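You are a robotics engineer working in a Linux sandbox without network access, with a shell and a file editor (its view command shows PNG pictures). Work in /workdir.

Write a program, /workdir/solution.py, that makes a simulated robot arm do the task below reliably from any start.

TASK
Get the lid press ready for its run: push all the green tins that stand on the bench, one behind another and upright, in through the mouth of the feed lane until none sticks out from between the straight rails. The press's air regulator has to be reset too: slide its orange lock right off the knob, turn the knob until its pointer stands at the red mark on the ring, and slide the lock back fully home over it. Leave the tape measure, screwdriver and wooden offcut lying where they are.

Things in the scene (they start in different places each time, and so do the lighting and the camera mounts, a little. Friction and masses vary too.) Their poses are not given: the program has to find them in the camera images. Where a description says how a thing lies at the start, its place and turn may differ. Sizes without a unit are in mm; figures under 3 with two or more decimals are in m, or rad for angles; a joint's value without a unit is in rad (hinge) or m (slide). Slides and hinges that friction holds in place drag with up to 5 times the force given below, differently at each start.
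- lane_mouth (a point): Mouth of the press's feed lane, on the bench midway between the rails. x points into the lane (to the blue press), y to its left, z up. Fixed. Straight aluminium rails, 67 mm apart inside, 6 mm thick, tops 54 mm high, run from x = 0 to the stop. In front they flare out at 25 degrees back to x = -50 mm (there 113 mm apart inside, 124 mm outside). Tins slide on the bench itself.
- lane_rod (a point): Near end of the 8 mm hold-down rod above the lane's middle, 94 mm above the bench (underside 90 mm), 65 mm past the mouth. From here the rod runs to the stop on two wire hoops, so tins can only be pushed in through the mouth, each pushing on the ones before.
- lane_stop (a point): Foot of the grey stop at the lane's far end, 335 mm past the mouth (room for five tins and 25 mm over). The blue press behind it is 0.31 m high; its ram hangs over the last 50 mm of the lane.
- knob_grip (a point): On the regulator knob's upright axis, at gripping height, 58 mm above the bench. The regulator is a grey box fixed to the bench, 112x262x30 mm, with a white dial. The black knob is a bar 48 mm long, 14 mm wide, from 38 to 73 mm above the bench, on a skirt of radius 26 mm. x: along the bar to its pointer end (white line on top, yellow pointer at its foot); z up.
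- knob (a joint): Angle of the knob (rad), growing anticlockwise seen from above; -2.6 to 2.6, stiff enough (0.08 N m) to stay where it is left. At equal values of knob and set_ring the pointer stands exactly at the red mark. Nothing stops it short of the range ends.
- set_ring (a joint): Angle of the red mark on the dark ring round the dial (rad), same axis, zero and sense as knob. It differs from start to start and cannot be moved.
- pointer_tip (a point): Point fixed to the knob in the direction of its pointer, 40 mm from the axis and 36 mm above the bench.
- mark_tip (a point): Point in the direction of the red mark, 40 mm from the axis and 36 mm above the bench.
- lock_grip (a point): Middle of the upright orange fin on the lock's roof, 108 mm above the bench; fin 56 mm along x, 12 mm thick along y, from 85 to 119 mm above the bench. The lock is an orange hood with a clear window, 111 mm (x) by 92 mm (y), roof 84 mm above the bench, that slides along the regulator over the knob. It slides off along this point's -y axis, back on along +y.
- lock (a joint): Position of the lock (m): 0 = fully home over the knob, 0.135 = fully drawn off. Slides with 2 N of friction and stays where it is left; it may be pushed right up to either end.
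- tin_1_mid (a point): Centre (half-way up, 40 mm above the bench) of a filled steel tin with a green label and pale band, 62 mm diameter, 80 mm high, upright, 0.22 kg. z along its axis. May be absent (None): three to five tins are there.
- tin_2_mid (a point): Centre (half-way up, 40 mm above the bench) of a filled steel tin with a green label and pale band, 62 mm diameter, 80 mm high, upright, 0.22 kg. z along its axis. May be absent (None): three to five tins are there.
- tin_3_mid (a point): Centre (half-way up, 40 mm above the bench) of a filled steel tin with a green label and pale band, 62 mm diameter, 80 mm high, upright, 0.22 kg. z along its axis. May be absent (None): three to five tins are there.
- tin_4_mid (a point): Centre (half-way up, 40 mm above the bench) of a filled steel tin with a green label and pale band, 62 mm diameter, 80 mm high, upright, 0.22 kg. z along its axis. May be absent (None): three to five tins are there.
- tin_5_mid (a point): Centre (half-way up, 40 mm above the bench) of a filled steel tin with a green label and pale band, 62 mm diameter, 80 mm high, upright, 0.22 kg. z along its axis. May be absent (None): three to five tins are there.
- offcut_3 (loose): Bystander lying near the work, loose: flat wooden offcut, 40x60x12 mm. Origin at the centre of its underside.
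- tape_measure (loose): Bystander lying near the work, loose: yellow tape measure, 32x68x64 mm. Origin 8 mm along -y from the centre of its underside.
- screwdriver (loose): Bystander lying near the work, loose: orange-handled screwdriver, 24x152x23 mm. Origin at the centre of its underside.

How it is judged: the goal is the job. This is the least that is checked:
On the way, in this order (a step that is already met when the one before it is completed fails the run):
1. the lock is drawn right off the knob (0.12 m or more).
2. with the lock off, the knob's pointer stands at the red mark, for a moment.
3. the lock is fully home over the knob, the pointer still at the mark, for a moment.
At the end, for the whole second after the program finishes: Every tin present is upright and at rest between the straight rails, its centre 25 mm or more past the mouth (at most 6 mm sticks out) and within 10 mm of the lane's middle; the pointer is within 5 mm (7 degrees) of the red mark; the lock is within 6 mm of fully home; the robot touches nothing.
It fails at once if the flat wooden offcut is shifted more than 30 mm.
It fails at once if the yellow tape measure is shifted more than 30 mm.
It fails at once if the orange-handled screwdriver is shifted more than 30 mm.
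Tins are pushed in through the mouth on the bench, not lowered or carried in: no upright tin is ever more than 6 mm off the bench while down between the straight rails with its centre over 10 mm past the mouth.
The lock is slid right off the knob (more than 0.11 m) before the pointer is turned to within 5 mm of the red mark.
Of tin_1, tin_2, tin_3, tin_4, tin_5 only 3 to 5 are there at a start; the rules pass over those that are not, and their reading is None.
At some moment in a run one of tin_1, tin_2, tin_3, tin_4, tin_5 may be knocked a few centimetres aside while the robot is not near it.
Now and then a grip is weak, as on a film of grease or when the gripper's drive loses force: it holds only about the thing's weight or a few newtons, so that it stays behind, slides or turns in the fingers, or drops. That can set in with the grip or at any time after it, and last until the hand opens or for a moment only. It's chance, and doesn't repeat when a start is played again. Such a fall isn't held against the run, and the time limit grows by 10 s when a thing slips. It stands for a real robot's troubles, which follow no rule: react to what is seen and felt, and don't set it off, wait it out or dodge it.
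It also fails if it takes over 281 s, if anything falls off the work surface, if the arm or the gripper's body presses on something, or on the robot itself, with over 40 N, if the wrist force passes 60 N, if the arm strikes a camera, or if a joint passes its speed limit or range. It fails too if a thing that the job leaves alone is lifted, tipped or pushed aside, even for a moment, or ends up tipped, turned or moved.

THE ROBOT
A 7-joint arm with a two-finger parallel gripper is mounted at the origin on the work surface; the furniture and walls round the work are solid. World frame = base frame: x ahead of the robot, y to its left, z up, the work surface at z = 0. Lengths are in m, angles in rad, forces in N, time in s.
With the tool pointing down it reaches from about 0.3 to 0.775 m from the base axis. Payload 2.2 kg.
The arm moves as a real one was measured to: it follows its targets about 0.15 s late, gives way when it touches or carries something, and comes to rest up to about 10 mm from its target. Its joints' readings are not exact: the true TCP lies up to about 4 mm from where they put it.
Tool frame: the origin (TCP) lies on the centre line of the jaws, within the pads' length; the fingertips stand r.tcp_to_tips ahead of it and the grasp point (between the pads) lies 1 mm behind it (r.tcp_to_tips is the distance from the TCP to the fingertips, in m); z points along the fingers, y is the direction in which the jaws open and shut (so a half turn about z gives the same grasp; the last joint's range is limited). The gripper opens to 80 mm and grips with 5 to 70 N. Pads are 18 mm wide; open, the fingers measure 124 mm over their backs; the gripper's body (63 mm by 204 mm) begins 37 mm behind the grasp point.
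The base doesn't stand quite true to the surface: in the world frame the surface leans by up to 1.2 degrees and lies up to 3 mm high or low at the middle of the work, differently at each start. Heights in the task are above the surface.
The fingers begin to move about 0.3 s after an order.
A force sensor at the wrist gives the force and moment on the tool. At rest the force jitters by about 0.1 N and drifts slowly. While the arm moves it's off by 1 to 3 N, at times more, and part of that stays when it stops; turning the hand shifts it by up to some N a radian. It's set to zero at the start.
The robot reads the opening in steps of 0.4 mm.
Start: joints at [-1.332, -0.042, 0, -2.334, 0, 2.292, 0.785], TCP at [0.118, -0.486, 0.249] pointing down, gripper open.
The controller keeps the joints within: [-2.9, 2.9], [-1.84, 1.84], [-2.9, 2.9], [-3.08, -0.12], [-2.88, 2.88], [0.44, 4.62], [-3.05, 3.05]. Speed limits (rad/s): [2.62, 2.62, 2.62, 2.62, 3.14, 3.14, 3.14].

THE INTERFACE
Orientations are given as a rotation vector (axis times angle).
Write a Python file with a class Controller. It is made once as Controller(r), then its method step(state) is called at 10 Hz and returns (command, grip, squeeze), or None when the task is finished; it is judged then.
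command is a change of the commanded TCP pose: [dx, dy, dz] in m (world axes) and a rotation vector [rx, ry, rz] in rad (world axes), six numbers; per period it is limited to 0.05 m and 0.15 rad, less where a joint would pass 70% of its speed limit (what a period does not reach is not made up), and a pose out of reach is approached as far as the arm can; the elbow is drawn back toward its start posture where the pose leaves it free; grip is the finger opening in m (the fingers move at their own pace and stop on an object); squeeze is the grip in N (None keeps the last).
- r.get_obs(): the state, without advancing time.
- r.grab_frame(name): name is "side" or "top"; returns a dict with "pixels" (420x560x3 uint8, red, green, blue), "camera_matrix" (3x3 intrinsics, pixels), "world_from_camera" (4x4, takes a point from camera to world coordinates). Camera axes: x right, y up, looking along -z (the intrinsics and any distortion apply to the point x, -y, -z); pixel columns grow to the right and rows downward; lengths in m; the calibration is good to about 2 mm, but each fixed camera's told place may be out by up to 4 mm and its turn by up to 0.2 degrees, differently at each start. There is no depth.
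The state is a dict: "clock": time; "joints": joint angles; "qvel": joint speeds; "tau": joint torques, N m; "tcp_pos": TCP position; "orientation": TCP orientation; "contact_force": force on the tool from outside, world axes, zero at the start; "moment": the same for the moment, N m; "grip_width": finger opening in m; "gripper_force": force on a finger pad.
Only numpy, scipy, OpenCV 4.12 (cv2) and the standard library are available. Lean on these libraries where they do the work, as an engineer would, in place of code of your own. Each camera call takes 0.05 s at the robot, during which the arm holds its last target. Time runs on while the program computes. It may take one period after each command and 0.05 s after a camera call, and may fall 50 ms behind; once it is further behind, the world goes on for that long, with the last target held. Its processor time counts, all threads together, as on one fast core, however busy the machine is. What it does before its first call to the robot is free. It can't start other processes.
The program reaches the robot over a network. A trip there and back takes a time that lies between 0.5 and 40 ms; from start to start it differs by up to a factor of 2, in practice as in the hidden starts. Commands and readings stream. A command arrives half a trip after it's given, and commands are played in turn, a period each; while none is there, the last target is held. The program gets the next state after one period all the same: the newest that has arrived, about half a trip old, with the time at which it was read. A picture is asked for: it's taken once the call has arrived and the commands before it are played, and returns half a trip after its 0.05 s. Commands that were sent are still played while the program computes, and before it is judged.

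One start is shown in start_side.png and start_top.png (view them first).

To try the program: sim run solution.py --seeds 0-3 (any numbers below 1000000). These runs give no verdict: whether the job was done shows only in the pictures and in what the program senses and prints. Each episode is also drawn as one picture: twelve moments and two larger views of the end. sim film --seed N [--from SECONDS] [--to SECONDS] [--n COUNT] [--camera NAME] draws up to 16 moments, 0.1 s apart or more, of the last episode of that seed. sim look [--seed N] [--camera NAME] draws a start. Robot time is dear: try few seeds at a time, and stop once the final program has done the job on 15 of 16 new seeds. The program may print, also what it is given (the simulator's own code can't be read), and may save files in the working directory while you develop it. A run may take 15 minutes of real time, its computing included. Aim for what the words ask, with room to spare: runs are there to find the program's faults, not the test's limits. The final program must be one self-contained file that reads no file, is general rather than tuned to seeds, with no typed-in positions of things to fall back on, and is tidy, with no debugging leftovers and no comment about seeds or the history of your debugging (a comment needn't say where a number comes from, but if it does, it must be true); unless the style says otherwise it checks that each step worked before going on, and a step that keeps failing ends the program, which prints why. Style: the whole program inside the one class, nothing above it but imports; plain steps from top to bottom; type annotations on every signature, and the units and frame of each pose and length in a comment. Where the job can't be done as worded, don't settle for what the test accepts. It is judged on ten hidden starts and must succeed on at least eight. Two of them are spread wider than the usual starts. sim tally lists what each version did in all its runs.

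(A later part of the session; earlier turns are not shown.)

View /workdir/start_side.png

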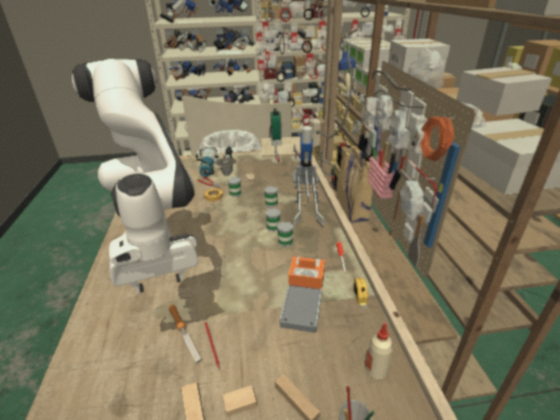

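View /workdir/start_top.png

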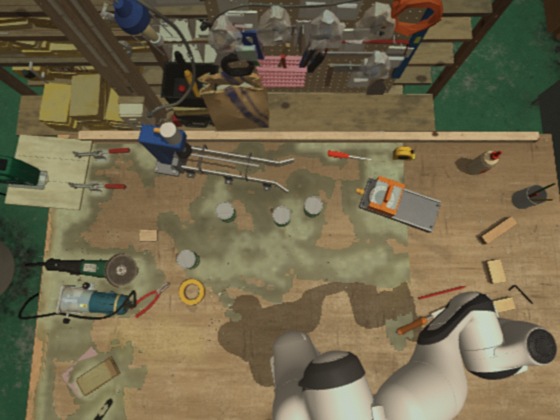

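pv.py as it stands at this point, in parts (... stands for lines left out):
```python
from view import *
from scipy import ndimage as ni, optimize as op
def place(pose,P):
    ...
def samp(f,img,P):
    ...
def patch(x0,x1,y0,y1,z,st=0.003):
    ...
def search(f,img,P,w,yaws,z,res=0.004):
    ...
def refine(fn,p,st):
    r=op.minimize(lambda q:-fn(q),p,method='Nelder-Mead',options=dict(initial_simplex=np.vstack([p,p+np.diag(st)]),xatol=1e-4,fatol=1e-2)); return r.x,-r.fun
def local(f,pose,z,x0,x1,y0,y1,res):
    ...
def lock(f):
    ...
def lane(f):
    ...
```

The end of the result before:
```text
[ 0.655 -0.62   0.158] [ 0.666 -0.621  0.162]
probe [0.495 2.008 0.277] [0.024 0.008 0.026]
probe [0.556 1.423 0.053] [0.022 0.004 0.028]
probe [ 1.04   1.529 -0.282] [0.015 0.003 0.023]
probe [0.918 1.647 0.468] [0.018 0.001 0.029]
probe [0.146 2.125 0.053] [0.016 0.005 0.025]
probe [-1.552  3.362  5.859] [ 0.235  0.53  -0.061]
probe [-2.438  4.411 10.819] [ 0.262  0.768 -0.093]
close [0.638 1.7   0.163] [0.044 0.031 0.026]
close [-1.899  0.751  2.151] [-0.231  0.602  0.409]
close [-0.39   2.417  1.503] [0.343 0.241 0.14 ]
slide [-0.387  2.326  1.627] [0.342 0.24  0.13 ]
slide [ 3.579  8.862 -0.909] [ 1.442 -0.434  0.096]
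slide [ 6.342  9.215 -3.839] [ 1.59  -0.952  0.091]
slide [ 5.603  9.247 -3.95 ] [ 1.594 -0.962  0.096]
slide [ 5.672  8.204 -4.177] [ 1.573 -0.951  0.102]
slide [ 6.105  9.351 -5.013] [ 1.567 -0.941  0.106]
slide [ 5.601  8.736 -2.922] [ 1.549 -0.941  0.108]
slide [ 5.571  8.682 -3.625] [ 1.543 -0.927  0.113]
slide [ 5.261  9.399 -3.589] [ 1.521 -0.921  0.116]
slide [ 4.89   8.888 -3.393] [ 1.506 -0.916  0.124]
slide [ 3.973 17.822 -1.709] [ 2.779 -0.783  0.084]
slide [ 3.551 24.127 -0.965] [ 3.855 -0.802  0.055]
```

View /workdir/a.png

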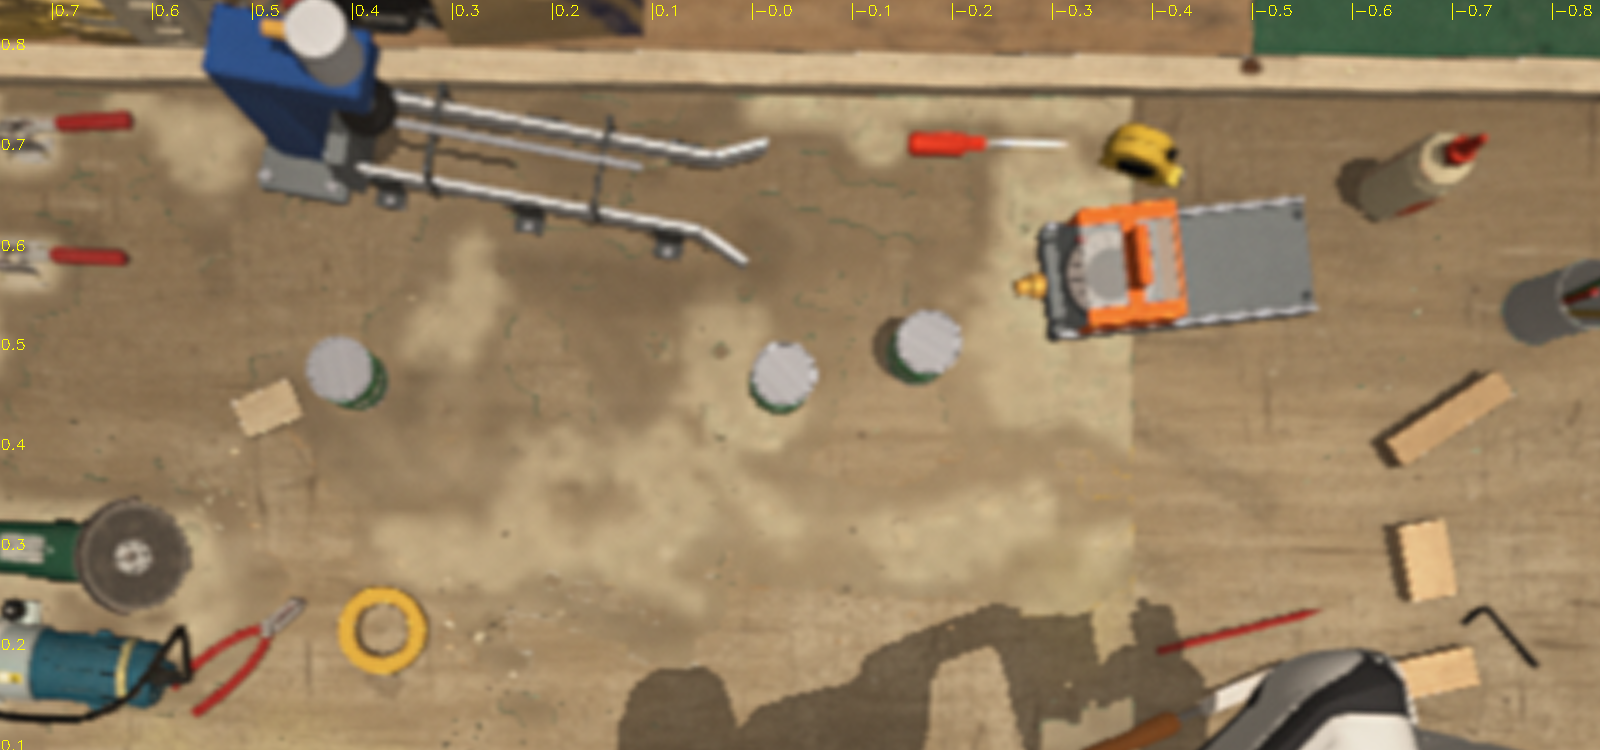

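```bash
cd /workdir; cat > solution.py <<'E'
from typing import Any, Callable, Generator

import cv2
import numpy as np
from numpy.typing import ArrayLike
from scipy import ndimage, optimize
from scipy.spatial import cKDTree
from scipy.spatial.transform import Rotation


class Controller:
    """Resets the press's regulator, then feeds the tins into its lane.

    Units are m, rad, N and s. A "pose" is a frame lying on the bench: (x, y, yaw) in the world frame.
    Heights are above the bench unless called "world". The tool always points down; its yaw is the
    world heading of its x axis, so the jaws open across that heading.
    Lane frame: origin at the mouth, x into the lane, y to its left.
    Regulator frame: origin under the fin of the lock at home, x along the fin, the lock opens along -y.
    Steps are generators: each yields one command a period and returns its result.
    """

    PERIOD = 0.1                # s
    TRAVEL_Z = 0.19             # m, TCP height that clears everything but the press

    TIN_RADIUS = 0.031          # m
    TIN_HEIGHT = 0.080          # m
    TIN_GRIP_Z = 0.068          # m, TCP height on a standing tin; the fingertips stay above the rails
    PUSH_Z = 0.053              # m, TCP height when pushing; the gripper's body stays above the lids
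    PUSH_REACH = 0.041          # m, from the TCP to the centre of a tin that the shut fingers push
    SET_DOWN_X = -0.042         # m, lane frame: a tin's centre when set down between the flares
    PUSHED_X = 0.044            # m, lane frame: where a tin's centre is pushed to
    INSIDE_X = 0.034            # m, lane frame: a tin whose centre is past this does not stick out

    ROOF_Z = 0.084              # m, the lock's roof
    FIN_GRIP_Z = 0.107          # m, TCP height on the lock's fin
    LOCK_TRAVEL = 0.135         # m, along the regulator frame's -y
    KNOB_Y = 0.010              # m, regulator frame: the knob's axis, measured in the top camera
    KNOB_GRIP_Z = 0.062         # m, TCP height on the knob's bar
    KNOB_TOLERANCE = 0.05       # rad

    WRIST_RANGE = (-2.0, 3.55)  # rad, tool yaw less the TCP's bearing, within the last joint's range

    def __init__(self, r: Any) -> None:
        self.r = r
        self.state = r.get_obs()
        self.sent_pos = np.array(self.state["tcp_pos"])                # m, world: last commanded TCP
        self.sent_rot = Rotation.from_rotvec(self.state["orientation"])
        self.goal = self.sent_pos.copy()                               # m, world: where the TCP should be
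        self.yaw = float(self.sent_rot.as_euler("xyz")[2])             # rad, world: the tool's wanted yaw
        self.trail = [self.goal] * 6                                   # m, world: the latest goals
        self.bias = np.zeros(3)                                        # m, world: offsets the arm's friction
        self.opening, self.squeeze = 0.08, 40.0                        # m, N
        self.view_pos, self.view_yaw = self.goal, self.yaw             # the start pose hides none of the work
        self.touches: list[tuple[float, float, float]] = []            # m, world: felt points of the bench
        self.lane = np.zeros(3)                                        # pose, set by run()
        self.regulator = np.zeros(3)                                   # pose, set by run()
        self.steps = self.run()

    def step(self, state: dict) -> tuple | None:
        self.state = state
        try:
            return next(self.steps, None)
        except RuntimeError as reason:
            print(f"Stopped at {state['clock']:.0f} s: {reason}")
            return None

    # ------------------------------------------------------------------ the job

    def run(self) -> Generator:
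        top = self.picture("top")
        self.lane = self.find_lane(top)
        self.regulator = self.find_regulator(top)
        yield from self.slide_lock(self.LOCK_TRAVEL)
        yield from self.set_knob()
        yield from self.slide_lock(0.0)
        yield from self.feed_tins()
        print(f"Done at {self.state['clock']:.0f} s: regulator reset, all tins in the lane.")

    def slide_lock(self, end: float) -> Generator:
        """Slide the lock against one of its stops; end: the lock's position there, m."""
        position = self.lock_position(self.picture("top"))
        for _ in range(4):
            yield from self.drag_lock(position, end)
            yield from self.go_to_view()
            position = self.lock_position(self.picture("top"))
            if abs(position - end) < (0.006 if end else 0.003):
                return
            print(f"The lock stands at {position:.3f} m, not {end:.3f} m.")
        raise RuntimeError("the lock does not slide to its stop")

    def drag_lock(self, position: float, end: float) -> Generator:
        """Grip the fin and drag the lock until it is felt to stop; position, end: lock positions, m."""
        fin = self.place(self.regulator, (0, -position, 0))[:2]        # m, world
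        self.opening = 0.045
        yield from self.travel(fin, self.reachable_yaw(self.regulator[2], fin))
        if not self.touches:
            if not (yield from self.feel_height(fin, self.ROOF_Z, clear=0.14)):
                return
        else:
            yield from self.move(self.above(fin, 0.14), 0.15)
        if (yield from self.move(self.above(fin, self.FIN_GRIP_Z), 0.05, limit=6)):
            return
        if not (yield from self.grip(0.008, 0.017)):
            yield from self.release(0.045)
            return
        beyond = end + np.copysign(0.04, end - 0.5 * self.LOCK_TRAVEL)  # m, lets the soft arm load the stop
        slide = self.place((0, 0, self.regulator[2]), (0, position - beyond, 0))   # m, world
        target = self.above(self.goal[:2] + slide[:2], self.FIN_GRIP_Z)
        yield from self.move(target, 0.04, limit=17, servo=False)
        yield from self.release(0.045)

    def set_knob(self) -> Generator:
        """Turn the knob until the top camera sees its pointer at the red mark."""
        axis, pointer, mark = self.read_dial(self.picture("top"))
        for _ in range(5):
            yield from self.turn_knob(axis, pointer, mark - pointer)
            yield from self.go_to_view()
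            axis, pointer, mark = self.read_dial(self.picture("top"))
            if abs(mark - pointer) < self.KNOB_TOLERANCE:
                return
            print(f"The pointer is {np.degrees(pointer - mark):.1f} degrees from the mark.")
        raise RuntimeError("the pointer does not come to the red mark")

    def turn_knob(self, axis: np.ndarray, pointer: float, turn: float) -> Generator:
        """axis: world (x, y), m; pointer: the knob's angle, rad; turn: rad, done as far as the wrist allows."""
        low, high = np.arctan2(axis[1], axis[0]) + np.array(self.WRIST_RANGE)
        starts = self.regulator[2] + pointer + np.pi * np.arange(-3, 4)
        start = min(starts[(starts > low) & (starts < high)], key=lambda a: abs(a + turn / 2 - (low + high) / 2))
        finish = float(np.clip(start + turn, low, high))
        self.opening = 0.045
        yield from self.travel(axis, start)
        yield from self.move(self.above(axis, 0.10), 0.15)
        if (yield from self.move(self.above(axis, self.KNOB_GRIP_Z), 0.05, limit=6)):
            return
        if (yield from self.grip(0.010, 0.019)):
            yield from self.move(self.goal, 0.05, yaw=finish, servo=False)
            for _ in range(3):      # the wrist yields to the knob's drag
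                yield from self.wait(0.4, servo=False)
                short = np.clip(self.wrap(finish - self.true_yaw()), -0.05, 0.05)
                if abs(short) < 0.006:
                    break
                yield from self.move(self.goal, 0.05, yaw=self.yaw + short, servo=False)
        yield from self.release(0.045)

    def feed_tins(self) -> Generator:
        """Look, bring the nearest tin to the mouth and push it in, until all are seen inside."""
        total, fed, setbacks = 0, 0, 0
        while setbacks < 6:
            top, side = self.picture("top"), self.picture("side")
            queue = self.find_queue(top)                               # m, lane x of each tin, nearest first
            loose = self.find_loose_tins(top, side)                    # m, world (x, y)
            setbacks += bool(total) and sum(queue > self.INSIDE_X) <= fed
            fed = int(sum(queue > self.INSIDE_X))
            total = max(total, len(queue) + len(loose))
            at_mouth = [tin for tin in loose if self.in_funnel(tin)]
            if at_mouth:
                yield from self.push_in(self.unplace(self.lane, at_mouth[0]))
            elif len(queue) and queue[0] < self.INSIDE_X:
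                yield from self.push_in(np.array([queue[0], 0.0]))
            elif loose:
                loose.sort(key=lambda tin: np.linalg.norm(tin - self.lane[:2]))
                if (yield from self.bring_to_mouth(loose[0], loose[1:])):
                    yield from self.push_in(np.array([self.SET_DOWN_X, 0.0]))
            elif fed >= max(total, 3):
                return
            yield from self.go_to_view()
        raise RuntimeError(f"only {fed} of {total} tins are in the lane; the rest cannot be found upright or fed")

    def bring_to_mouth(self, tin: np.ndarray, others: list[np.ndarray]) -> Generator:
        """Stand a tin between the flares; tin, others: world (x, y), m. Returns whether it stands there."""
        if not (yield from self.grasp_tin(tin, self.grasp_yaw(tin, others))):
            return False
        route, lift = self.plan_route(self.goal[:2], others)
        yield from self.move(self.above(route[0], self.TIN_GRIP_Z + lift), 0.10)
        points = np.array([self.above(xy, self.TIN_GRIP_Z + lift) for xy in route])
        past_press = np.cumsum(self.unplace(self.lane, route)[:, 0] < 0.2)      # the hand turns only here
        yaws = self.yaw + (self.reachable_yaw(self.lane[2], route[-1]) - self.yaw) * past_press / past_press[-1]
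        yaws[0] = self.yaw
        stopped = yield from self.follow(points, yaws, 0.14, lambda: not self.holds_tin())
        if not stopped:
            yield from self.wait(0.3)
            yield from self.move(self.above(route[-1], self.TIN_GRIP_Z + 0.015), 0.07, limit=6)
        if self.holds_tin():
            yield from self.move(self.above(self.goal[:2], self.TIN_GRIP_Z - 0.02), 0.025, limit=4.5)
        if stopped or not self.holds_tin():
            print("The tin slipped out of the fingers.")
            self.opening = 0.08
            return False
        yield from self.release(0.078)
        return True

    def grasp_tin(self, tin: np.ndarray, yaw: float) -> Generator:
        """Feel for the lid, then grip the tin by its top; tin: world (x, y), m. Returns whether it is held."""
        self.opening = 0.02
        yield from self.travel(tin, yaw)
        if not (yield from self.feel_height(tin, self.TIN_HEIGHT, clear=self.TIN_HEIGHT + 0.03)):
            print("The tin is not where it was seen.")
            return False
        across = np.array([-np.sin(yaw), np.cos(yaw)])                 # world direction of the jaws
        for _ in range(3):
            yield from self.move(self.above(tin, self.TIN_HEIGHT + 0.024), 0.08)
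            if self.opening < 0.08:
                yield from self.open_to(0.08)
            before = self.wrench()
            if not (yield from self.move(self.above(tin, self.TIN_GRIP_Z), 0.035, limit=4.5)):
                if (yield from self.grip(0.058, 0.066)):
                    return True
                yield from self.release(0.08)
                break
            print("A finger came down on the lid.")
            yield from self.wait(0.2, servo=False)
            tin = tin + 0.007 * across * np.sign(self.contact_offset(self.wrench() - before) @ across)
            self.relax()
            yield from self.move(self.goal + (0, 0, 0.012), 0.08)
        print("The tin was not gripped.")
        return False

    def push_in(self, tin: np.ndarray) -> Generator:
        """Push a tin in through the mouth with the shut fingers; tin: its centre (x, y) in the lane frame, m."""
        behind = self.place(self.lane, (tin[0] - self.PUSH_REACH - 0.02, tin[1], 0))[:2]     # m, world
        end = self.place(self.lane, (self.PUSHED_X - self.PUSH_REACH, 0, 0))[:2]             # m, world
        over_lids = self.TIN_HEIGHT + 0.025                                                  # m
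        if self.goal[2] > self.TRAVEL_Z:
            yield from self.travel(behind, self.reachable_yaw(self.lane[2], behind))
        else:
            yield from self.move(self.above(self.goal[:2], over_lids), 0.10)
        self.opening = 0.0
        yield from self.move(self.above(behind, over_lids), 0.10)
        yield from self.wait(0.3)
        if (yield from self.move(self.above(behind, self.PUSH_Z), 0.06, limit=6)):
            print("There is no room behind the tin.")
            return
        yield from self.move(self.above(end, self.PUSH_Z), 0.045, limit=25)
        ahead = np.array([np.cos(self.lane[2]), np.sin(self.lane[2]), 0])
        for _ in range(3):          # the arm yields to the tins' drag
            yield from self.wait(0.4, servo=False)
            short = (end - self.state["tcp_pos"][:2]) @ ahead[:2]      # m
            if short < 0.002 or -self.state["contact_force"] @ ahead > 22:
                break
            yield from self.move(self.goal + min(short, 0.012) * ahead, 0.04, limit=12, servo=False)
        self.relax()
        yield from self.move(self.goal - 0.02 * ahead, 0.08, servo=False)

    # ------------------------------------------------------------------ planning

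    def in_funnel(self, tin: np.ndarray) -> bool:
        """Whether a push along the lane would feed this tin; tin: world (x, y), m."""
        x, y = self.unplace(self.lane, tin)
        return bool(-0.075 < x < 0.04 and abs(y) < 0.03)

    def low_obstacles(self, tins: list[np.ndarray]) -> np.ndarray:
        """World (x, y) points, m, covering the rails, the press's foot, the regulator and these tins."""
        parts = [self.place(self.lane, self.rails(0.335)),
                 self.place(self.lane, self.patch(0.335, 0.45, -0.06, 0.06, 0, 0.01)),
                 self.place(self.regulator, self.patch(-0.056, 0.056, -0.187, 0.075, 0, 0.01)),
                 self.place(self.regulator, self.patch(-0.01, 0.01, 0.075, 0.105, 0, 0.01))]
        parts += [self.circle(self.TIN_RADIUS, 0) + (*tin, 0) for tin in tins]
        return np.vstack(parts)[:, :2]

    def grasp_yaw(self, tin: np.ndarray, others: list[np.ndarray]) -> float:
        """The tool yaw nearest the lane's that leaves room for the hand; tin, others: world (x, y), m."""
        low = cKDTree(self.low_obstacles(others))
        tall = cKDTree(np.vstack([self.place(self.lane, self.patch(0.06, 0.48, -0.05, 0.05, 0, 0.01)),
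                                  self.place(self.regulator, self.patch(-0.03, 0.03, -0.006, 0.006, 0))])[:, :2])
        fingers = self.patch(-0.01, 0.01, -0.06, 0.06, 0, 0.01)        # m, round the TCP, x along the yaw
        body = self.patch(-0.032, 0.032, -0.102, 0.102, 0, 0.01)

        def merit(turn: float) -> float:
            pose = (*tin, self.lane[2] + turn)
            room = min(low.query(self.place(pose, fingers)[:, :2])[0].min(),
                       tall.query(self.place(pose, body)[:, :2])[0].min(), 0.03)
            return room - 0.003 * abs(turn)

        return self.reachable_yaw(self.lane[2], tin) + max(np.radians(np.arange(-90, 91, 10)), key=merit)

    def plan_route(self, start: np.ndarray, others: list[np.ndarray]) -> tuple[np.ndarray, float]:
        """A route of world (x, y) points, m, from start into the flares, and the lift it needs, m.

        The tin goes low, round whatever is in the way, so that it lands upright if it is dropped.
        """
        end = self.place(self.lane, (self.SET_DOWN_X, 0, 0))[:2]
        outs = start + self.patch(-0.2, 0.2, -0.2, 0.2, 0, 0.05)[:, :2]        # Bezier control points
        ins = self.place(self.lane, self.patch(-0.26, -0.10, 0, 0.15, 0, 0.04))[:, :2]
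        u = np.linspace(0, 1, 40)[:, None]
        routes = ((1 - u) ** 3 * start + 3 * u * (1 - u) ** 2 * outs[:, None, None]
                  + 3 * u ** 2 * (1 - u) * ins[None, :, None] + u ** 3 * end).reshape(-1, len(u), 2)
        room = cKDTree(self.low_obstacles(others)).query(routes)[0] - self.TIN_RADIUS
        crowding = (np.maximum(0.035 - room[:, 1:], 0) / 0.012) ** 2
        best = (np.linalg.norm(np.diff(routes, axis=1), axis=2) * (1 + crowding)).sum(axis=1).argmin()
        if room[best].min() > min(0.012, room[best, 0] - 0.001):
            return routes[best], 0.038
        return start + u * (end - start), self.TIN_HEIGHT + 0.035

    def reachable_yaw(self, heading: float, xy: np.ndarray) -> float:
        """heading (rad, world) or its reverse, whichever suits the wrist at world point xy (m)."""
        middle = np.arctan2(xy[1], xy[0]) + np.mean(self.WRIST_RANGE)
        return float(middle + self.wrap(2 * (heading - middle)) / 2)

    def above(self, xy: ArrayLike, height: float) -> np.ndarray:
        """The world point, m, at this height over the bench at world (x, y)."""
        return np.array([xy[0], xy[1], self.bench_z(xy) + height])

    def bench_z(self, xy: ArrayLike) -> float:
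        """World z of the bench at world (x, y), m: a plane through the touches, as level as they allow."""
        if not self.touches:
            return 0.0
        touches = np.array(self.touches)
        centre = touches.mean(axis=0)
        offsets = touches - centre
        slope = np.linalg.solve(offsets[:, :2].T @ offsets[:, :2] + 0.01 * np.eye(2), offsets[:, :2].T @ offsets[:, 2])
        return float(centre[2] + slope @ (np.asarray(xy) - centre[:2]))

    # ------------------------------------------------------------------ motion

    def tick(self, goal: np.ndarray, yaw: float, servo: bool) -> Generator:
        """One period's command toward goal (m, world) and yaw (rad); servo: integrate the position error."""
        self.goal, self.yaw = goal, yaw
        self.trail = self.trail[1:] + [goal]
        motion = self.trail[-1] - self.trail[0]
        distance = np.linalg.norm(motion)
        if servo and distance < 0.06:
            error = self.trail[-4] - self.state["tcp_pos"]
            if distance > 0.001:    # along the motion the error is mostly lag
                error -= motion * (error @ motion) / distance ** 2
            self.bias = np.clip(self.bias + 0.25 * error, -0.012, 0.012)
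        pos, rot = goal + self.bias, Rotation.from_euler("xz", (np.pi, yaw))
        command = np.concatenate([pos - self.sent_pos, (rot * self.sent_rot.inv()).as_rotvec()])
        self.sent_pos, self.sent_rot = pos, rot
        yield command, self.opening, self.squeeze

    def wait(self, seconds: float, servo: bool = True) -> Generator:
        for _ in range(round(seconds / self.PERIOD)):
            yield from self.tick(self.goal, self.yaw, servo)

    def follow(self, points: np.ndarray, yaws: np.ndarray, speed: float, stop: Callable[[], bool],
               servo: bool = True) -> Generator:
        """Run through world points (m) and yaws (rad) at up to speed (m/s). Returns whether stop() ended it."""
        legs = np.maximum(np.linalg.norm(np.diff(points, axis=0), axis=1) / speed, np.abs(np.diff(yaws)) / 1.0)
        times = np.concatenate([[0], np.cumsum(legs + 1e-9)])
        ramp = np.ones(2 + int(10 * speed) + 3 * bool(np.ptp(yaws) > 0.3))     # periods to gather speed
        pace = np.convolve(np.ones(int(times[-1] / self.PERIOD) + 1), ramp)
        for time in times[-1] * np.cumsum(pace) / pace.sum():
            goal = np.array([np.interp(time, times, column) for column in points.T])
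            yield from self.tick(goal, float(np.interp(time, times, yaws)), servo)
            if stop():
                return True
        return False

    def move(self, target: np.ndarray, speed: float, yaw: float | None = None, limit: float | None = None,
             servo: bool = True) -> Generator:
        """Go straight to target (m, world). Returns whether a force of limit (N) against the move ended it."""
        heading = (target - self.goal) / (np.linalg.norm(target - self.goal) + 1e-9)
        before = self.wrench()[:3]

        def blocked() -> bool:
            return limit is not None and (before - self.wrench()[:3]) @ heading > limit

        yaws = np.array([self.yaw, self.yaw if yaw is None else yaw])
        if not (yield from self.follow(np.array([self.goal, target]), yaws, speed, blocked, servo)):
            for _ in range(0 if limit is None else 3):      # the arm is still catching up
                if not blocked():
                    yield from self.tick(self.goal, self.yaw, servo)
        return blocked()

    def travel(self, xy: np.ndarray, yaw: float, height: float = TRAVEL_Z) -> Generator:
        """Rise, then swing round the base to this height over world (x, y), m, and this yaw, rad."""
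        if self.goal[2] < self.TRAVEL_Z - 0.02:
            self.relax()
            yield from self.move(self.above(self.goal[:2], self.TRAVEL_Z), 0.2)
        start, end = self.goal, self.above(xy, height)
        bend = (start + end) / 2
        bend[:2] *= max(1.0, 0.48 / np.linalg.norm(bend[:2]))          # keeps the hand away from the base
        u = np.linspace(0, 1, 30)
        points = np.outer((1 - u) ** 2, start) + np.outer(2 * u * (1 - u), bend) + np.outer(u ** 2, end)
        before = self.wrench()[:3]
        if (yield from self.follow(points, self.yaw + u * (yaw - self.yaw), 0.42,
                                   lambda: np.linalg.norm(self.wrench()[:3] - before) > 30)):
            raise RuntimeError("the hand ran into something")

    def go_to_view(self) -> Generator:
        """Take the arm out of the cameras' way."""
        yield from self.travel(self.view_pos[:2], self.view_yaw, self.view_pos[2])

    def relax(self) -> None:
        """Make the TCP's present place its goal, so that it stops pressing on what it touches."""
        self.goal = np.array(self.state["tcp_pos"])
        self.trail = [self.goal] * len(self.trail)
        self.bias = np.zeros(3)

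    def feel_height(self, xy: np.ndarray, height: float, clear: float) -> Generator:
        """Touch a top face of known height at world (x, y), m, to learn the bench's level there.

        clear: TCP height, m, down to which the way is free. Returns whether the face was there.
        """
        tips = self.r.tcp_to_tips
        yield from self.move(self.above(xy, clear), 0.15)
        yield from self.wait(0.3)
        if not (yield from self.move(self.above(xy, height + tips - 0.022), 0.03, limit=4)):
            return False
        level = self.state["tcp_pos"][2] - tips - height               # m, world z of the bench
        self.goal = np.append(self.goal[:2], self.state["tcp_pos"][2])
        if abs(level - self.bench_z(xy)) > 0.018:
            return False
        self.touches.append((xy[0], xy[1], level))
        yield from self.move(self.goal + (0, 0, 0.012), 0.08, servo=False)
        return True

    def grip(self, narrowest: float, widest: float) -> Generator:
        """Shut the fingers. Returns whether they stopped between these openings, m."""
        self.opening = 0.0
        yield from self.wait(0.5, servo=False)
        for _ in range(15):
            width = self.state["grip_width"]
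            yield from self.wait(self.PERIOD, servo=False)
            if abs(self.state["grip_width"] - width) < 0.0005:
                break
        return narrowest < self.state["grip_width"] < widest

    def open_to(self, opening: float, servo: bool = True) -> Generator:
        """Open the fingers to this width, m."""
        self.opening = opening
        for _ in range(20):
            yield from self.wait(self.PERIOD, servo)
            if self.state["grip_width"] > opening - 0.003:
                return
        raise RuntimeError("the fingers do not open")

    def release(self, opening: float) -> Generator:
        """Take the load off what is held, then open the fingers to this width, m."""
        self.relax()
        yield from self.tick(self.goal, self.yaw + self.wrap(self.true_yaw() - self.yaw), servo=False)
        yield from self.wait(0.2, servo=False)
        yield from self.open_to(opening, servo=False)

    def holds_tin(self) -> bool:
        return self.state["grip_width"] > 0.054

    def true_yaw(self) -> float:
        """The tool's measured yaw, rad, world."""
        return float(Rotation.from_rotvec(self.state["orientation"]).as_euler("xyz")[2])

    def wrench(self) -> np.ndarray:
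        """Force (N) and moment (N m) at the wrist sensor, world axes."""
        return np.concatenate([self.state["contact_force"], self.state["moment"]])

    @staticmethod
    def contact_offset(wrench: np.ndarray) -> np.ndarray:
        """World (x, y) offset, m, from the tool's axis of the fingertip contact that causes this wrench."""
        lever = 0.175               # m, sensor to fingertips, from measured moments
        fx, fy, fz, mx, my, _ = wrench
        return np.array([-my - lever * fx, mx - lever * fy]) / max(fz, 1.0)

    # ------------------------------------------------------------------ seeing

    def picture(self, camera: str) -> dict:
        """A frame with float pixels and the 3x4 matrix that takes world points to pixels."""
        frame = self.r.grab_frame(camera)
        view = np.diag([1, -1, -1]) @ np.linalg.inv(frame["world_from_camera"])[:3]
        return {"rgb": frame["pixels"].astype(np.float32), "projection": frame["camera_matrix"] @ view,
                "eye": frame["world_from_camera"][:3, 3]}

    def find_lane(self, top: dict) -> np.ndarray:
        """The lane's pose, from the bright tops of its rails."""
        blue = top["rgb"][..., 2]
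        ridges = np.minimum(cv2.morphologyEx(blue, cv2.MORPH_TOPHAT, np.ones((5, 5), np.uint8)), 60)
        rails = self.rails(0.25)
        weights = np.where(rails[:, 0] < 0, 3.0, 1.0)
        weights /= weights.sum()
        pose = self.search(top, ridges, rails, weights, np.radians(np.arange(0, 360, 2)))
        pose = self.refine(lambda p: self.sample(top, blue, self.place(p, rails)) @ weights, pose, (0.003, 0.003, 0.01))
        if np.mean(self.sample(top, ridges, self.place(pose, rails)) > 15) < 0.8:
            raise RuntimeError("the lane is not in sight")
        return pose

    def roof_pattern(self) -> tuple[np.ndarray, np.ndarray]:
        """Points on and round the lock's roof (m, lock frame) and weights: + on its orange H, - off it."""
        points = self.patch(-0.066, 0.066, -0.056, 0.056, self.ROOF_Z, 0.002)
        x, y = np.abs(points[:, :2]).T
        orange = (x < 0.0555) & (y < 0.0465) & ((x > 0.039) | (y < 0.009))
        weights = orange - orange.mean()
        return points, weights / np.linalg.norm(weights)

    def roof_match(self, top: dict, warmth: np.ndarray, pattern: tuple, pose: ArrayLike) -> float:
        """Correlation, up to 1, of the picture with the lock's roof at this pose."""
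        values = self.sample(top, warmth, self.place(pose, pattern[0]))
        return float(values @ pattern[1] / (np.linalg.norm(values - values.mean()) + 1e-6))

    def find_regulator(self, top: dict) -> np.ndarray:
        """The regulator's pose, from the lock's roof and the two bright guides that the lock slides on."""
        warmth, pattern = self.warmth(top), self.roof_pattern()
        blue = top["rgb"][..., 2]
        pose = self.search(top, warmth, *pattern, np.radians(np.arange(0, 180, 6)))
        pose = self.refine(lambda p: self.roof_match(top, warmth, pattern, p), pose, (0.003, 0.003, 0.05))
        if self.roof_match(top, warmth, pattern, pose) < 0.5:
            raise RuntimeError("the lock is not in sight")
        plate = self.patch(-0.04, 0.04, -0.18, -0.11, 0.03)            # m, the bare grey end of the box
        pose = min((pose, pose + (0, 0, np.pi)), key=lambda p: self.sample(top, warmth, self.place(p, plate)).mean())
        guides = np.vstack([self.patch(x, x, -0.18, -0.07, 0.036) for x in (-0.053, 0.053)])
        return self.refine(lambda p: self.roof_match(top, warmth, pattern, p)
                           + self.sample(top, blue, self.place(p, guides)).mean() / 300, pose, (0.001, 0.001, 0.02))

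    def lock_position(self, top: dict) -> float:
        """How far the lock is drawn off, m."""
        warmth, pattern = self.warmth(top), self.roof_pattern()
        positions = np.arange(-0.01, self.LOCK_TRAVEL + 0.01, 0.001)
        matches = [self.roof_match(top, warmth, pattern, self.place(self.regulator, (0, -s, self.regulator[2])))
                   for s in positions]
        if max(matches) < 0.4:
            raise RuntimeError("the lock is not in sight")
        return float(positions[np.argmax(matches)])

    def read_dial(self, top: dict) -> tuple[np.ndarray, float, float]:
        """The knob's axis (world x, y; m) and the angles of pointer and red mark (rad, regulator frame).

        A drawing of the dial and knob is fitted to the picture; the colour of each part is left free.
        """
        size, zoom = 48, 6          # pixels of the picture compared; the drawing is this much finer
        dial_z = 0.033              # m
        axis = self.place(self.regulator, (0, self.KNOB_Y, dial_z))
        corner = np.rint(self.project(top, axis)).astype(int) - size // 2
        seen = top["rgb"][corner[1]:corner[1] + size, corner[0]:corner[0] + size]
        window = np.zeros((size, size), np.uint8)
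        rim = self.project(top, axis + self.circle(0.05, 0)) - corner
        cv2.fillConvexPoly(window, np.rint(rim).astype(np.int32), 1)
        seen = seen[window > 0]

        def box(x0: float, x1: float, half_width: float, z0: float, z1: float) -> np.ndarray:
            return np.array([(x, y, z) for x in (x0, x1) for y in (-half_width, half_width) for z in (z0, z1)])

        parts = [(self.circle(0.045, dial_z), 0),                      # white dial; m, round the axis
                 (box(0.039, 0.049, 0.0045, 0.034, 0.036), 2),         # red mark
                 (box(0.02, 0.04, 0.003, 0.034, 0.037), 1),            # yellow pointer
                 (np.vstack([self.circle(0.025, z) for z in (dial_z, 0.038)]), 0),     # skirt
                 (box(-0.024, 0.024, 0.007, 0.038, 0.073), 1),         # bar
                 (box(0.003, 0.023, 0.0018, 0.073, 0.073), 1)]         # white line
        paints = np.eye(6, dtype=np.uint8)[[1, 2, 3, 4, 4, 5], 1:] * 255

        def fit(x: float, y: float, pointer: float, mark: float) -> tuple[float, np.ndarray]:
            labels = np.zeros((size * zoom, size * zoom), np.uint8)
            for (points, turns_with), paint in zip(parts, (1, 2, 3, 4, 4, 5)):
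                pose = (x, y, self.regulator[2] + (0, pointer, mark)[turns_with])
                pixels = (self.project(top, self.place(pose, points)) - corner + 0.5) * zoom - 0.5
                cv2.fillConvexPoly(labels, cv2.convexHull(np.rint(pixels * 16).astype(np.int32)), paint, shift=4)
            layers = [cv2.resize(np.float32(labels == k), (size, size), interpolation=cv2.INTER_AREA) for k in range(6)]
            shares = np.stack([cv2.GaussianBlur(layer, (5, 5), 0.7)[window > 0] for layer in layers], axis=1)
            colours = np.array([optimize.nnls(shares, channel)[0] for channel in seen.T]).T
            return float(np.mean((shares @ colours - seen) ** 2)), colours

        angles = np.radians(np.arange(-156, 157, 2))
        redness = top["rgb"][..., 0] - top["rgb"][..., 1:].max(axis=2)
        spot = self.patch(0.04, 0.048, -0.003, 0.003, 0.035)
        reds = [self.sample(top, redness, self.place((*axis[:2], self.regulator[2] + a), spot)).mean() for a in angles]
        mark = angles[np.argmax(reds)]
        pointer = min(angles[::4], key=lambda a: fit(*axis[:2], a, mark)[0])
        best = self.refine(lambda p: -fit(*p)[0], (*axis[:2], pointer, mark), (0.001, 0.001, 0.08, 0.05))
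        misfit, colours = fit(*best)
        if misfit > 0.3 * seen.var() or colours[2, 0] < 1.3 * colours[2, 1]:
            raise RuntimeError("the dial cannot be read")
        return best[:2], float(best[2]), float(best[3])

    def find_loose_tins(self, top: dict, side: dict) -> list[np.ndarray]:
        """World (x, y), m, of each upright tin outside the straight rails: a pale round lid on a green wall."""
        cell = 0.003                # m
        pale = np.log(top["rgb"][..., 2] + 10)
        grid = self.work_grid(self.TIN_HEIGHT, cell)
        flat = self.sample(top, pale, grid)
        spokes = self.circle(1.0, 0)

        def shifted(offset: np.ndarray) -> np.ndarray:
            return np.roll(flat, -np.rint(offset[:2] / cell).astype(int), axis=(0, 1))

        roundness = np.mean([np.clip((shifted(0.025 * s) - shifted(0.037 * s)) / 0.15, -1, 1) for s in spokes[::2]], axis=0)
        roundness = cv2.GaussianBlur(roundness, (0, 0), 0.7)

        def rim_contrast(xy: np.ndarray) -> float:
            rings = self.above(xy, self.TIN_HEIGHT) + np.multiply.outer((0.028, 0.0295, 0.0325, 0.034), spokes)
            return float(np.clip(np.array([1, 1, -1, -1]) @ self.sample(top, pale, rings), -0.6, 0.6).mean())

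        greens = [(frame, self.greenness(frame)) for frame in (top, side)]
        tins: list[np.ndarray] = []
        for centre in grid[(roundness > 0.7) & (roundness == ndimage.maximum_filter(roundness, 15))]:
            x, y = self.unplace(self.lane, centre[:2])
            if (x > 0 and abs(y) < 0.05) or np.linalg.norm(centre[:2]) > 0.8:
                continue
            if sum(self.wall_colour(frame, green, centre[:2]) for frame, green in greens) < 0.01:
                continue
            if all(np.linalg.norm(centre[:2] - tin) > self.TIN_RADIUS for tin in tins):
                tins.append(self.refine(rim_contrast, centre[:2], (0.002, 0.002)))
        return tins

    def wall_colour(self, frame: dict, image: np.ndarray, xy: np.ndarray) -> float:
        """Mean of the image over the wall that a tin at world (x, y), m, turns to this camera."""
        bearing = np.arctan2(*(frame["eye"][:2] - xy)[::-1]) + np.linspace(-0.9, 0.9, 7)
        wall = [(xy[0] + self.TIN_RADIUS * np.cos(a), xy[1] + self.TIN_RADIUS * np.sin(a), z)
                for a in bearing for z in np.arange(0.01, 0.07, 0.006)]
        return float(self.sample(frame, image, np.array(wall)).mean())

    def find_queue(self, top: dict) -> np.ndarray:
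        """Lane x, m, of the centre of each tin between the straight rails, nearest the mouth first."""
        return np.array([])

    # ------------------------------------------------------------------ picture tools

    @staticmethod
    def warmth(frame: dict) -> np.ndarray:
        """High on orange, zero on grey."""
        rgb = frame["rgb"]
        return np.minimum((rgb[..., 0] - rgb[..., 2]) / (rgb.sum(axis=2) + 30), 0.45)

    @staticmethod
    def greenness(frame: dict) -> np.ndarray:
        """Positive on green, negative on the bench."""
        rgb = frame["rgb"]
        return (rgb[..., 1] - np.maximum(rgb[..., 0], rgb[..., 2])) / (rgb.sum(axis=2) + 20)

    @staticmethod
    def project(frame: dict, points: np.ndarray) -> np.ndarray:
        """Pixel (column, row) of world points, m."""
        image = points @ frame["projection"][:, :3].T + frame["projection"][:, 3]
        return image[..., :2] / image[..., 2:]

    def sample(self, frame: dict, image: np.ndarray, points: np.ndarray) -> np.ndarray:
        """The image's values where this camera sees the world points, m."""
        pixels = self.project(frame, points)
        return ndimage.map_coordinates(image, [pixels[..., 1], pixels[..., 0]], order=1, mode="nearest")

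    def search(self, frame: dict, image: np.ndarray, points: np.ndarray, weights: np.ndarray,
               yaws: np.ndarray) -> np.ndarray:
        """The pose at which a level pattern (points, m, in its own frame) gathers most from the image."""
        cell = 0.004                # m
        grid = self.work_grid(points[0, 2], cell)
        flat = self.sample(frame, image, grid)
        best_score, best_pose = -np.inf, np.zeros(3)
        for yaw in yaws:
            cells = np.rint(self.place((0, 0, yaw), points)[:, :2] / cell).astype(int)
            first = np.minimum(cells.min(axis=0), 0)
            kernel = np.zeros(np.maximum(cells.max(axis=0), 0) - first + 1, np.float32)
            np.add.at(kernel, tuple((cells - first).T), weights)
            scores = cv2.filter2D(flat, -1, kernel, anchor=(int(-first[1]), int(-first[0])))
            _, score, _, (column, row) = cv2.minMaxLoc(scores)
            if score > best_score:
                best_score, best_pose = score, np.array([*grid[row, column, :2], yaw])
        return best_pose

    @staticmethod
    def refine(score: Callable[[np.ndarray], float], start: ArrayLike, steps: ArrayLike) -> np.ndarray:
        """The parameters near start with the highest score; steps: a first step for each."""
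        options = {"initial_simplex": np.vstack([np.zeros(len(steps)), np.eye(len(steps))]),
                   "xatol": 0.04, "fatol": np.inf, "maxfev": 200}
        found = optimize.minimize(lambda p: -score(start + p * steps), np.zeros(len(steps)),
                                  method="Nelder-Mead", options=options)
        return start + found.x * steps

    # ------------------------------------------------------------------ geometry

    @staticmethod
    def work_grid(z: float, cell: float) -> np.ndarray:
        """World points, m, at height z over the area in front of the robot."""
        return np.moveaxis(np.mgrid[0.2:0.85:cell, -0.7:0.7:cell, z:z:1j][..., 0], 0, -1)

    @staticmethod
    def patch(x0: float, x1: float, y0: float, y1: float, z: float, spacing: float = 0.003) -> np.ndarray:
        """Points, m, covering a level rectangle."""
        xs, ys = (np.linspace(a, b, round((b - a) / spacing) + 1) for a, b in ((x0, x1), (y0, y1)))
        return np.stack(np.meshgrid(xs, ys, z), axis=-1).reshape(-1, 3)

    @staticmethod
    def circle(radius: float, z: float) -> np.ndarray:
        """Points, m, on a level circle round the origin."""
        angles = np.arange(32) * np.pi / 16
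        return np.column_stack([radius * np.cos(angles), radius * np.sin(angles), np.full(32, z)])

    @staticmethod
    def rails(length: float) -> np.ndarray:
        """Points, m, lane frame, along the tops of both flares and this length of the straight rails."""
        x = np.arange(-0.05, length, 0.003)
        y = 0.0365 + np.maximum(-x, 0) * np.tan(np.radians(25))
        return np.vstack([np.column_stack([x, side * y, np.full(len(x), 0.054)]) for side in (1, -1)])

    @staticmethod
    def place(pose: ArrayLike, points: ArrayLike) -> np.ndarray:
        """Points (x, y, z), m, from the pose's frame to the world frame; z is left as it is."""
        cos, sin = np.cos(pose[2]), np.sin(pose[2])
        return np.asarray(points) @ np.array([[cos, sin, 0], [-sin, cos, 0], [0, 0, 1]]) + (pose[0], pose[1], 0)

    @staticmethod
    def unplace(pose: ArrayLike, xy: np.ndarray) -> np.ndarray:
        """Points (x, y), m, from the world frame to the pose's frame."""
        cos, sin = np.cos(pose[2]), np.sin(pose[2])
        return (xy - pose[:2]) @ np.array([[cos, -sin], [sin, cos]])

    @staticmethod
    def wrap(angle: float) -> float:
        """The same angle within -pi to pi, rad."""
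        return (angle + np.pi) % (2 * np.pi) - np.pi
E
cat > off.py <<'E'
import pickle,numpy as np,cv2,time,glob
from solution import Controller
np.set_printoptions(precision=3,suppress=True,linewidth=200)
class R:
    tcp_to_tips=.008
    def __init__(s,d): s.d=d
    def get_obs(s): return dict(tcp_pos=np.array([.118,-.485,.248]),orientation=np.array([-2.469,1.94,0]))
    def grab_frame(s,n): return s.d[n][0]
def mk(d):
    c=Controller(R(d)); t=c.picture('top'); c.lane=c.find_lane(t); c.regulator=c.find_regulator(t); return c
if __name__=='__main__':
  o=[]
  for fn in sorted(glob.glob('data/*')):
    t0=time.process_time(); c=mk(pickle.load(open(fn,'rb'))); t1=time.process_time(); t=c.picture('top'); T=c.find_loose_tins(t,c.picture('side')); t2=time.process_time()
    print(fn,c.lane,c.regulator,'%.2f'%c.roof_match(t,c.warmth(t),c.roof_pattern(),c.regulator),c.lock_position(t),len(T),'%.2f %.2f'%(t1-t0,t2-t1))
    T.sort(key=lambda x:np.linalg.norm(x-c.lane[:2])); im=cv2.resize(t['rgb'][...,::-1].astype(np.uint8),None,fx=2,fy=2)
    for i,x in enumerate(T):
        y=c.grasp_yaw(x,T[i+1:]); r,l=c.plan_route(x,T[i+1:])
        P=lambda p,z:np.rint(c.project(t,np.c_[p,np.full(len(p),z)])*2).astype(np.int32)
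        cv2.polylines(im,[P(r,.06)],False,(0,255,0) if l<.05 else (0,0,255))
        cv2.polylines(im,[P(c.place((*x,y),[(.032,.102,0),(.032,-.102,0),(-.032,-.102,0),(-.032,.102,0)])[:,:2],.08)],True,(255,255,0))
    o.append(im[240:580,240:740])
  cv2.imwrite('a.png',np.vstack([np.hstack(o[i*4:i*4+4]) for i in range(4)]))
  for fn in sorted(glob.glob('exp/e*')):
    _,p=pickle.load(open(fn,'rb')); c=mk(p[0]); c.r.d=p[1]; t0=time.process_time(); a,b,m=c.read_dial(c.picture('top')); print(c.unplace(c.regulator,a),np.degrees([b,m]),time.process_time()-t0,c.lock_position(c.picture('top')))
E
OMP_NUM_THREADS=1 python3 off.py
```

View /workdir/a.png

```text
data/c00.pkl [0.639 0.046 1.358] [ 0.549 -0.36   0.06 ] 0.81 -8.673617379884035e-18 3 1.06 0.05
data/c01.pkl [0.627 0.087 1.565] [ 0.491 -0.367  6.141] 0.80 -8.673617379884035e-18 5 0.78 0.04
data/c02.pkl [0.63  0.049 1.376] [ 0.575 -0.357  5.894] 0.74 -8.673617379884035e-18 4 0.80 0.04
data/c03.pkl [0.62  0.024 1.489] [ 0.403 -0.36   5.774] 0.79 -8.673617379884035e-18 5 1.03 0.05
data/c04.pkl [0.639 0.061 1.376] [ 0.515 -0.243  6.051] 0.81 -8.673617379884035e-18 4 0.86 0.05
data/c05.pkl [0.638 0.077 1.417] [ 0.428 -0.288  5.827] 0.81 -8.673617379884035e-18 3 0.88 0.04
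data/c06.pkl [0.616 0.06  1.445] [ 0.573 -0.188  0.181] 0.82 -8.673617379884035e-18 4 0.85 0.04
data/c07.pkl [0.638 0.085 1.408] [ 0.475 -0.313  0.041] 0.83 -8.673617379884035e-18 3 1.13 0.05
data/c08.pkl [ 0.619 -0.017  1.534] [ 0.478 -0.369  6.181] 0.76 -8.673617379884035e-18 3 0.96 0.03
data/c09.pkl [0.647 0.045 1.532] [ 0.536 -0.163  0.311] 0.80 -8.673617379884035e-18 4 1.18 0.06
data/c10.pkl [0.644 0.044 1.391] [ 0.569 -0.36   0.108] 0.81 -8.673617379884035e-18 3 1.16 0.05
data/c11.pkl [0.616 0.059 1.369] [ 0.549 -0.319  6.04 ] 0.78 -8.673617379884035e-18 3 1.15 0.05
data/c12.pkl [0.626 0.09  1.399] [ 0.387 -0.299  6.037] 0.83 -8.673617379884035e-18 4 1.17 0.05
data/c13.pkl [0.644 0.081 1.416] [ 0.423 -0.244  6.068] 0.85 -8.673617379884035e-18 3 1.17 0.04
data/c14.pkl [0.648 0.007 1.554] [ 0.56  -0.289  0.185] 0.81 -8.673617379884035e-18 4 1.08 0.05
data/c15.pkl [0.635 0.081 1.367] [ 0.501 -0.389  6.071] 0.77 -8.673617379884035e-18 3 1.10 0.04
[-0.     0.009] [-117.028   29.545] 0.1370985900000008 0.12899999999999986
[0.001 0.009] [-71.756  32.596] 0.15215517000000034 0.12899999999999986
```

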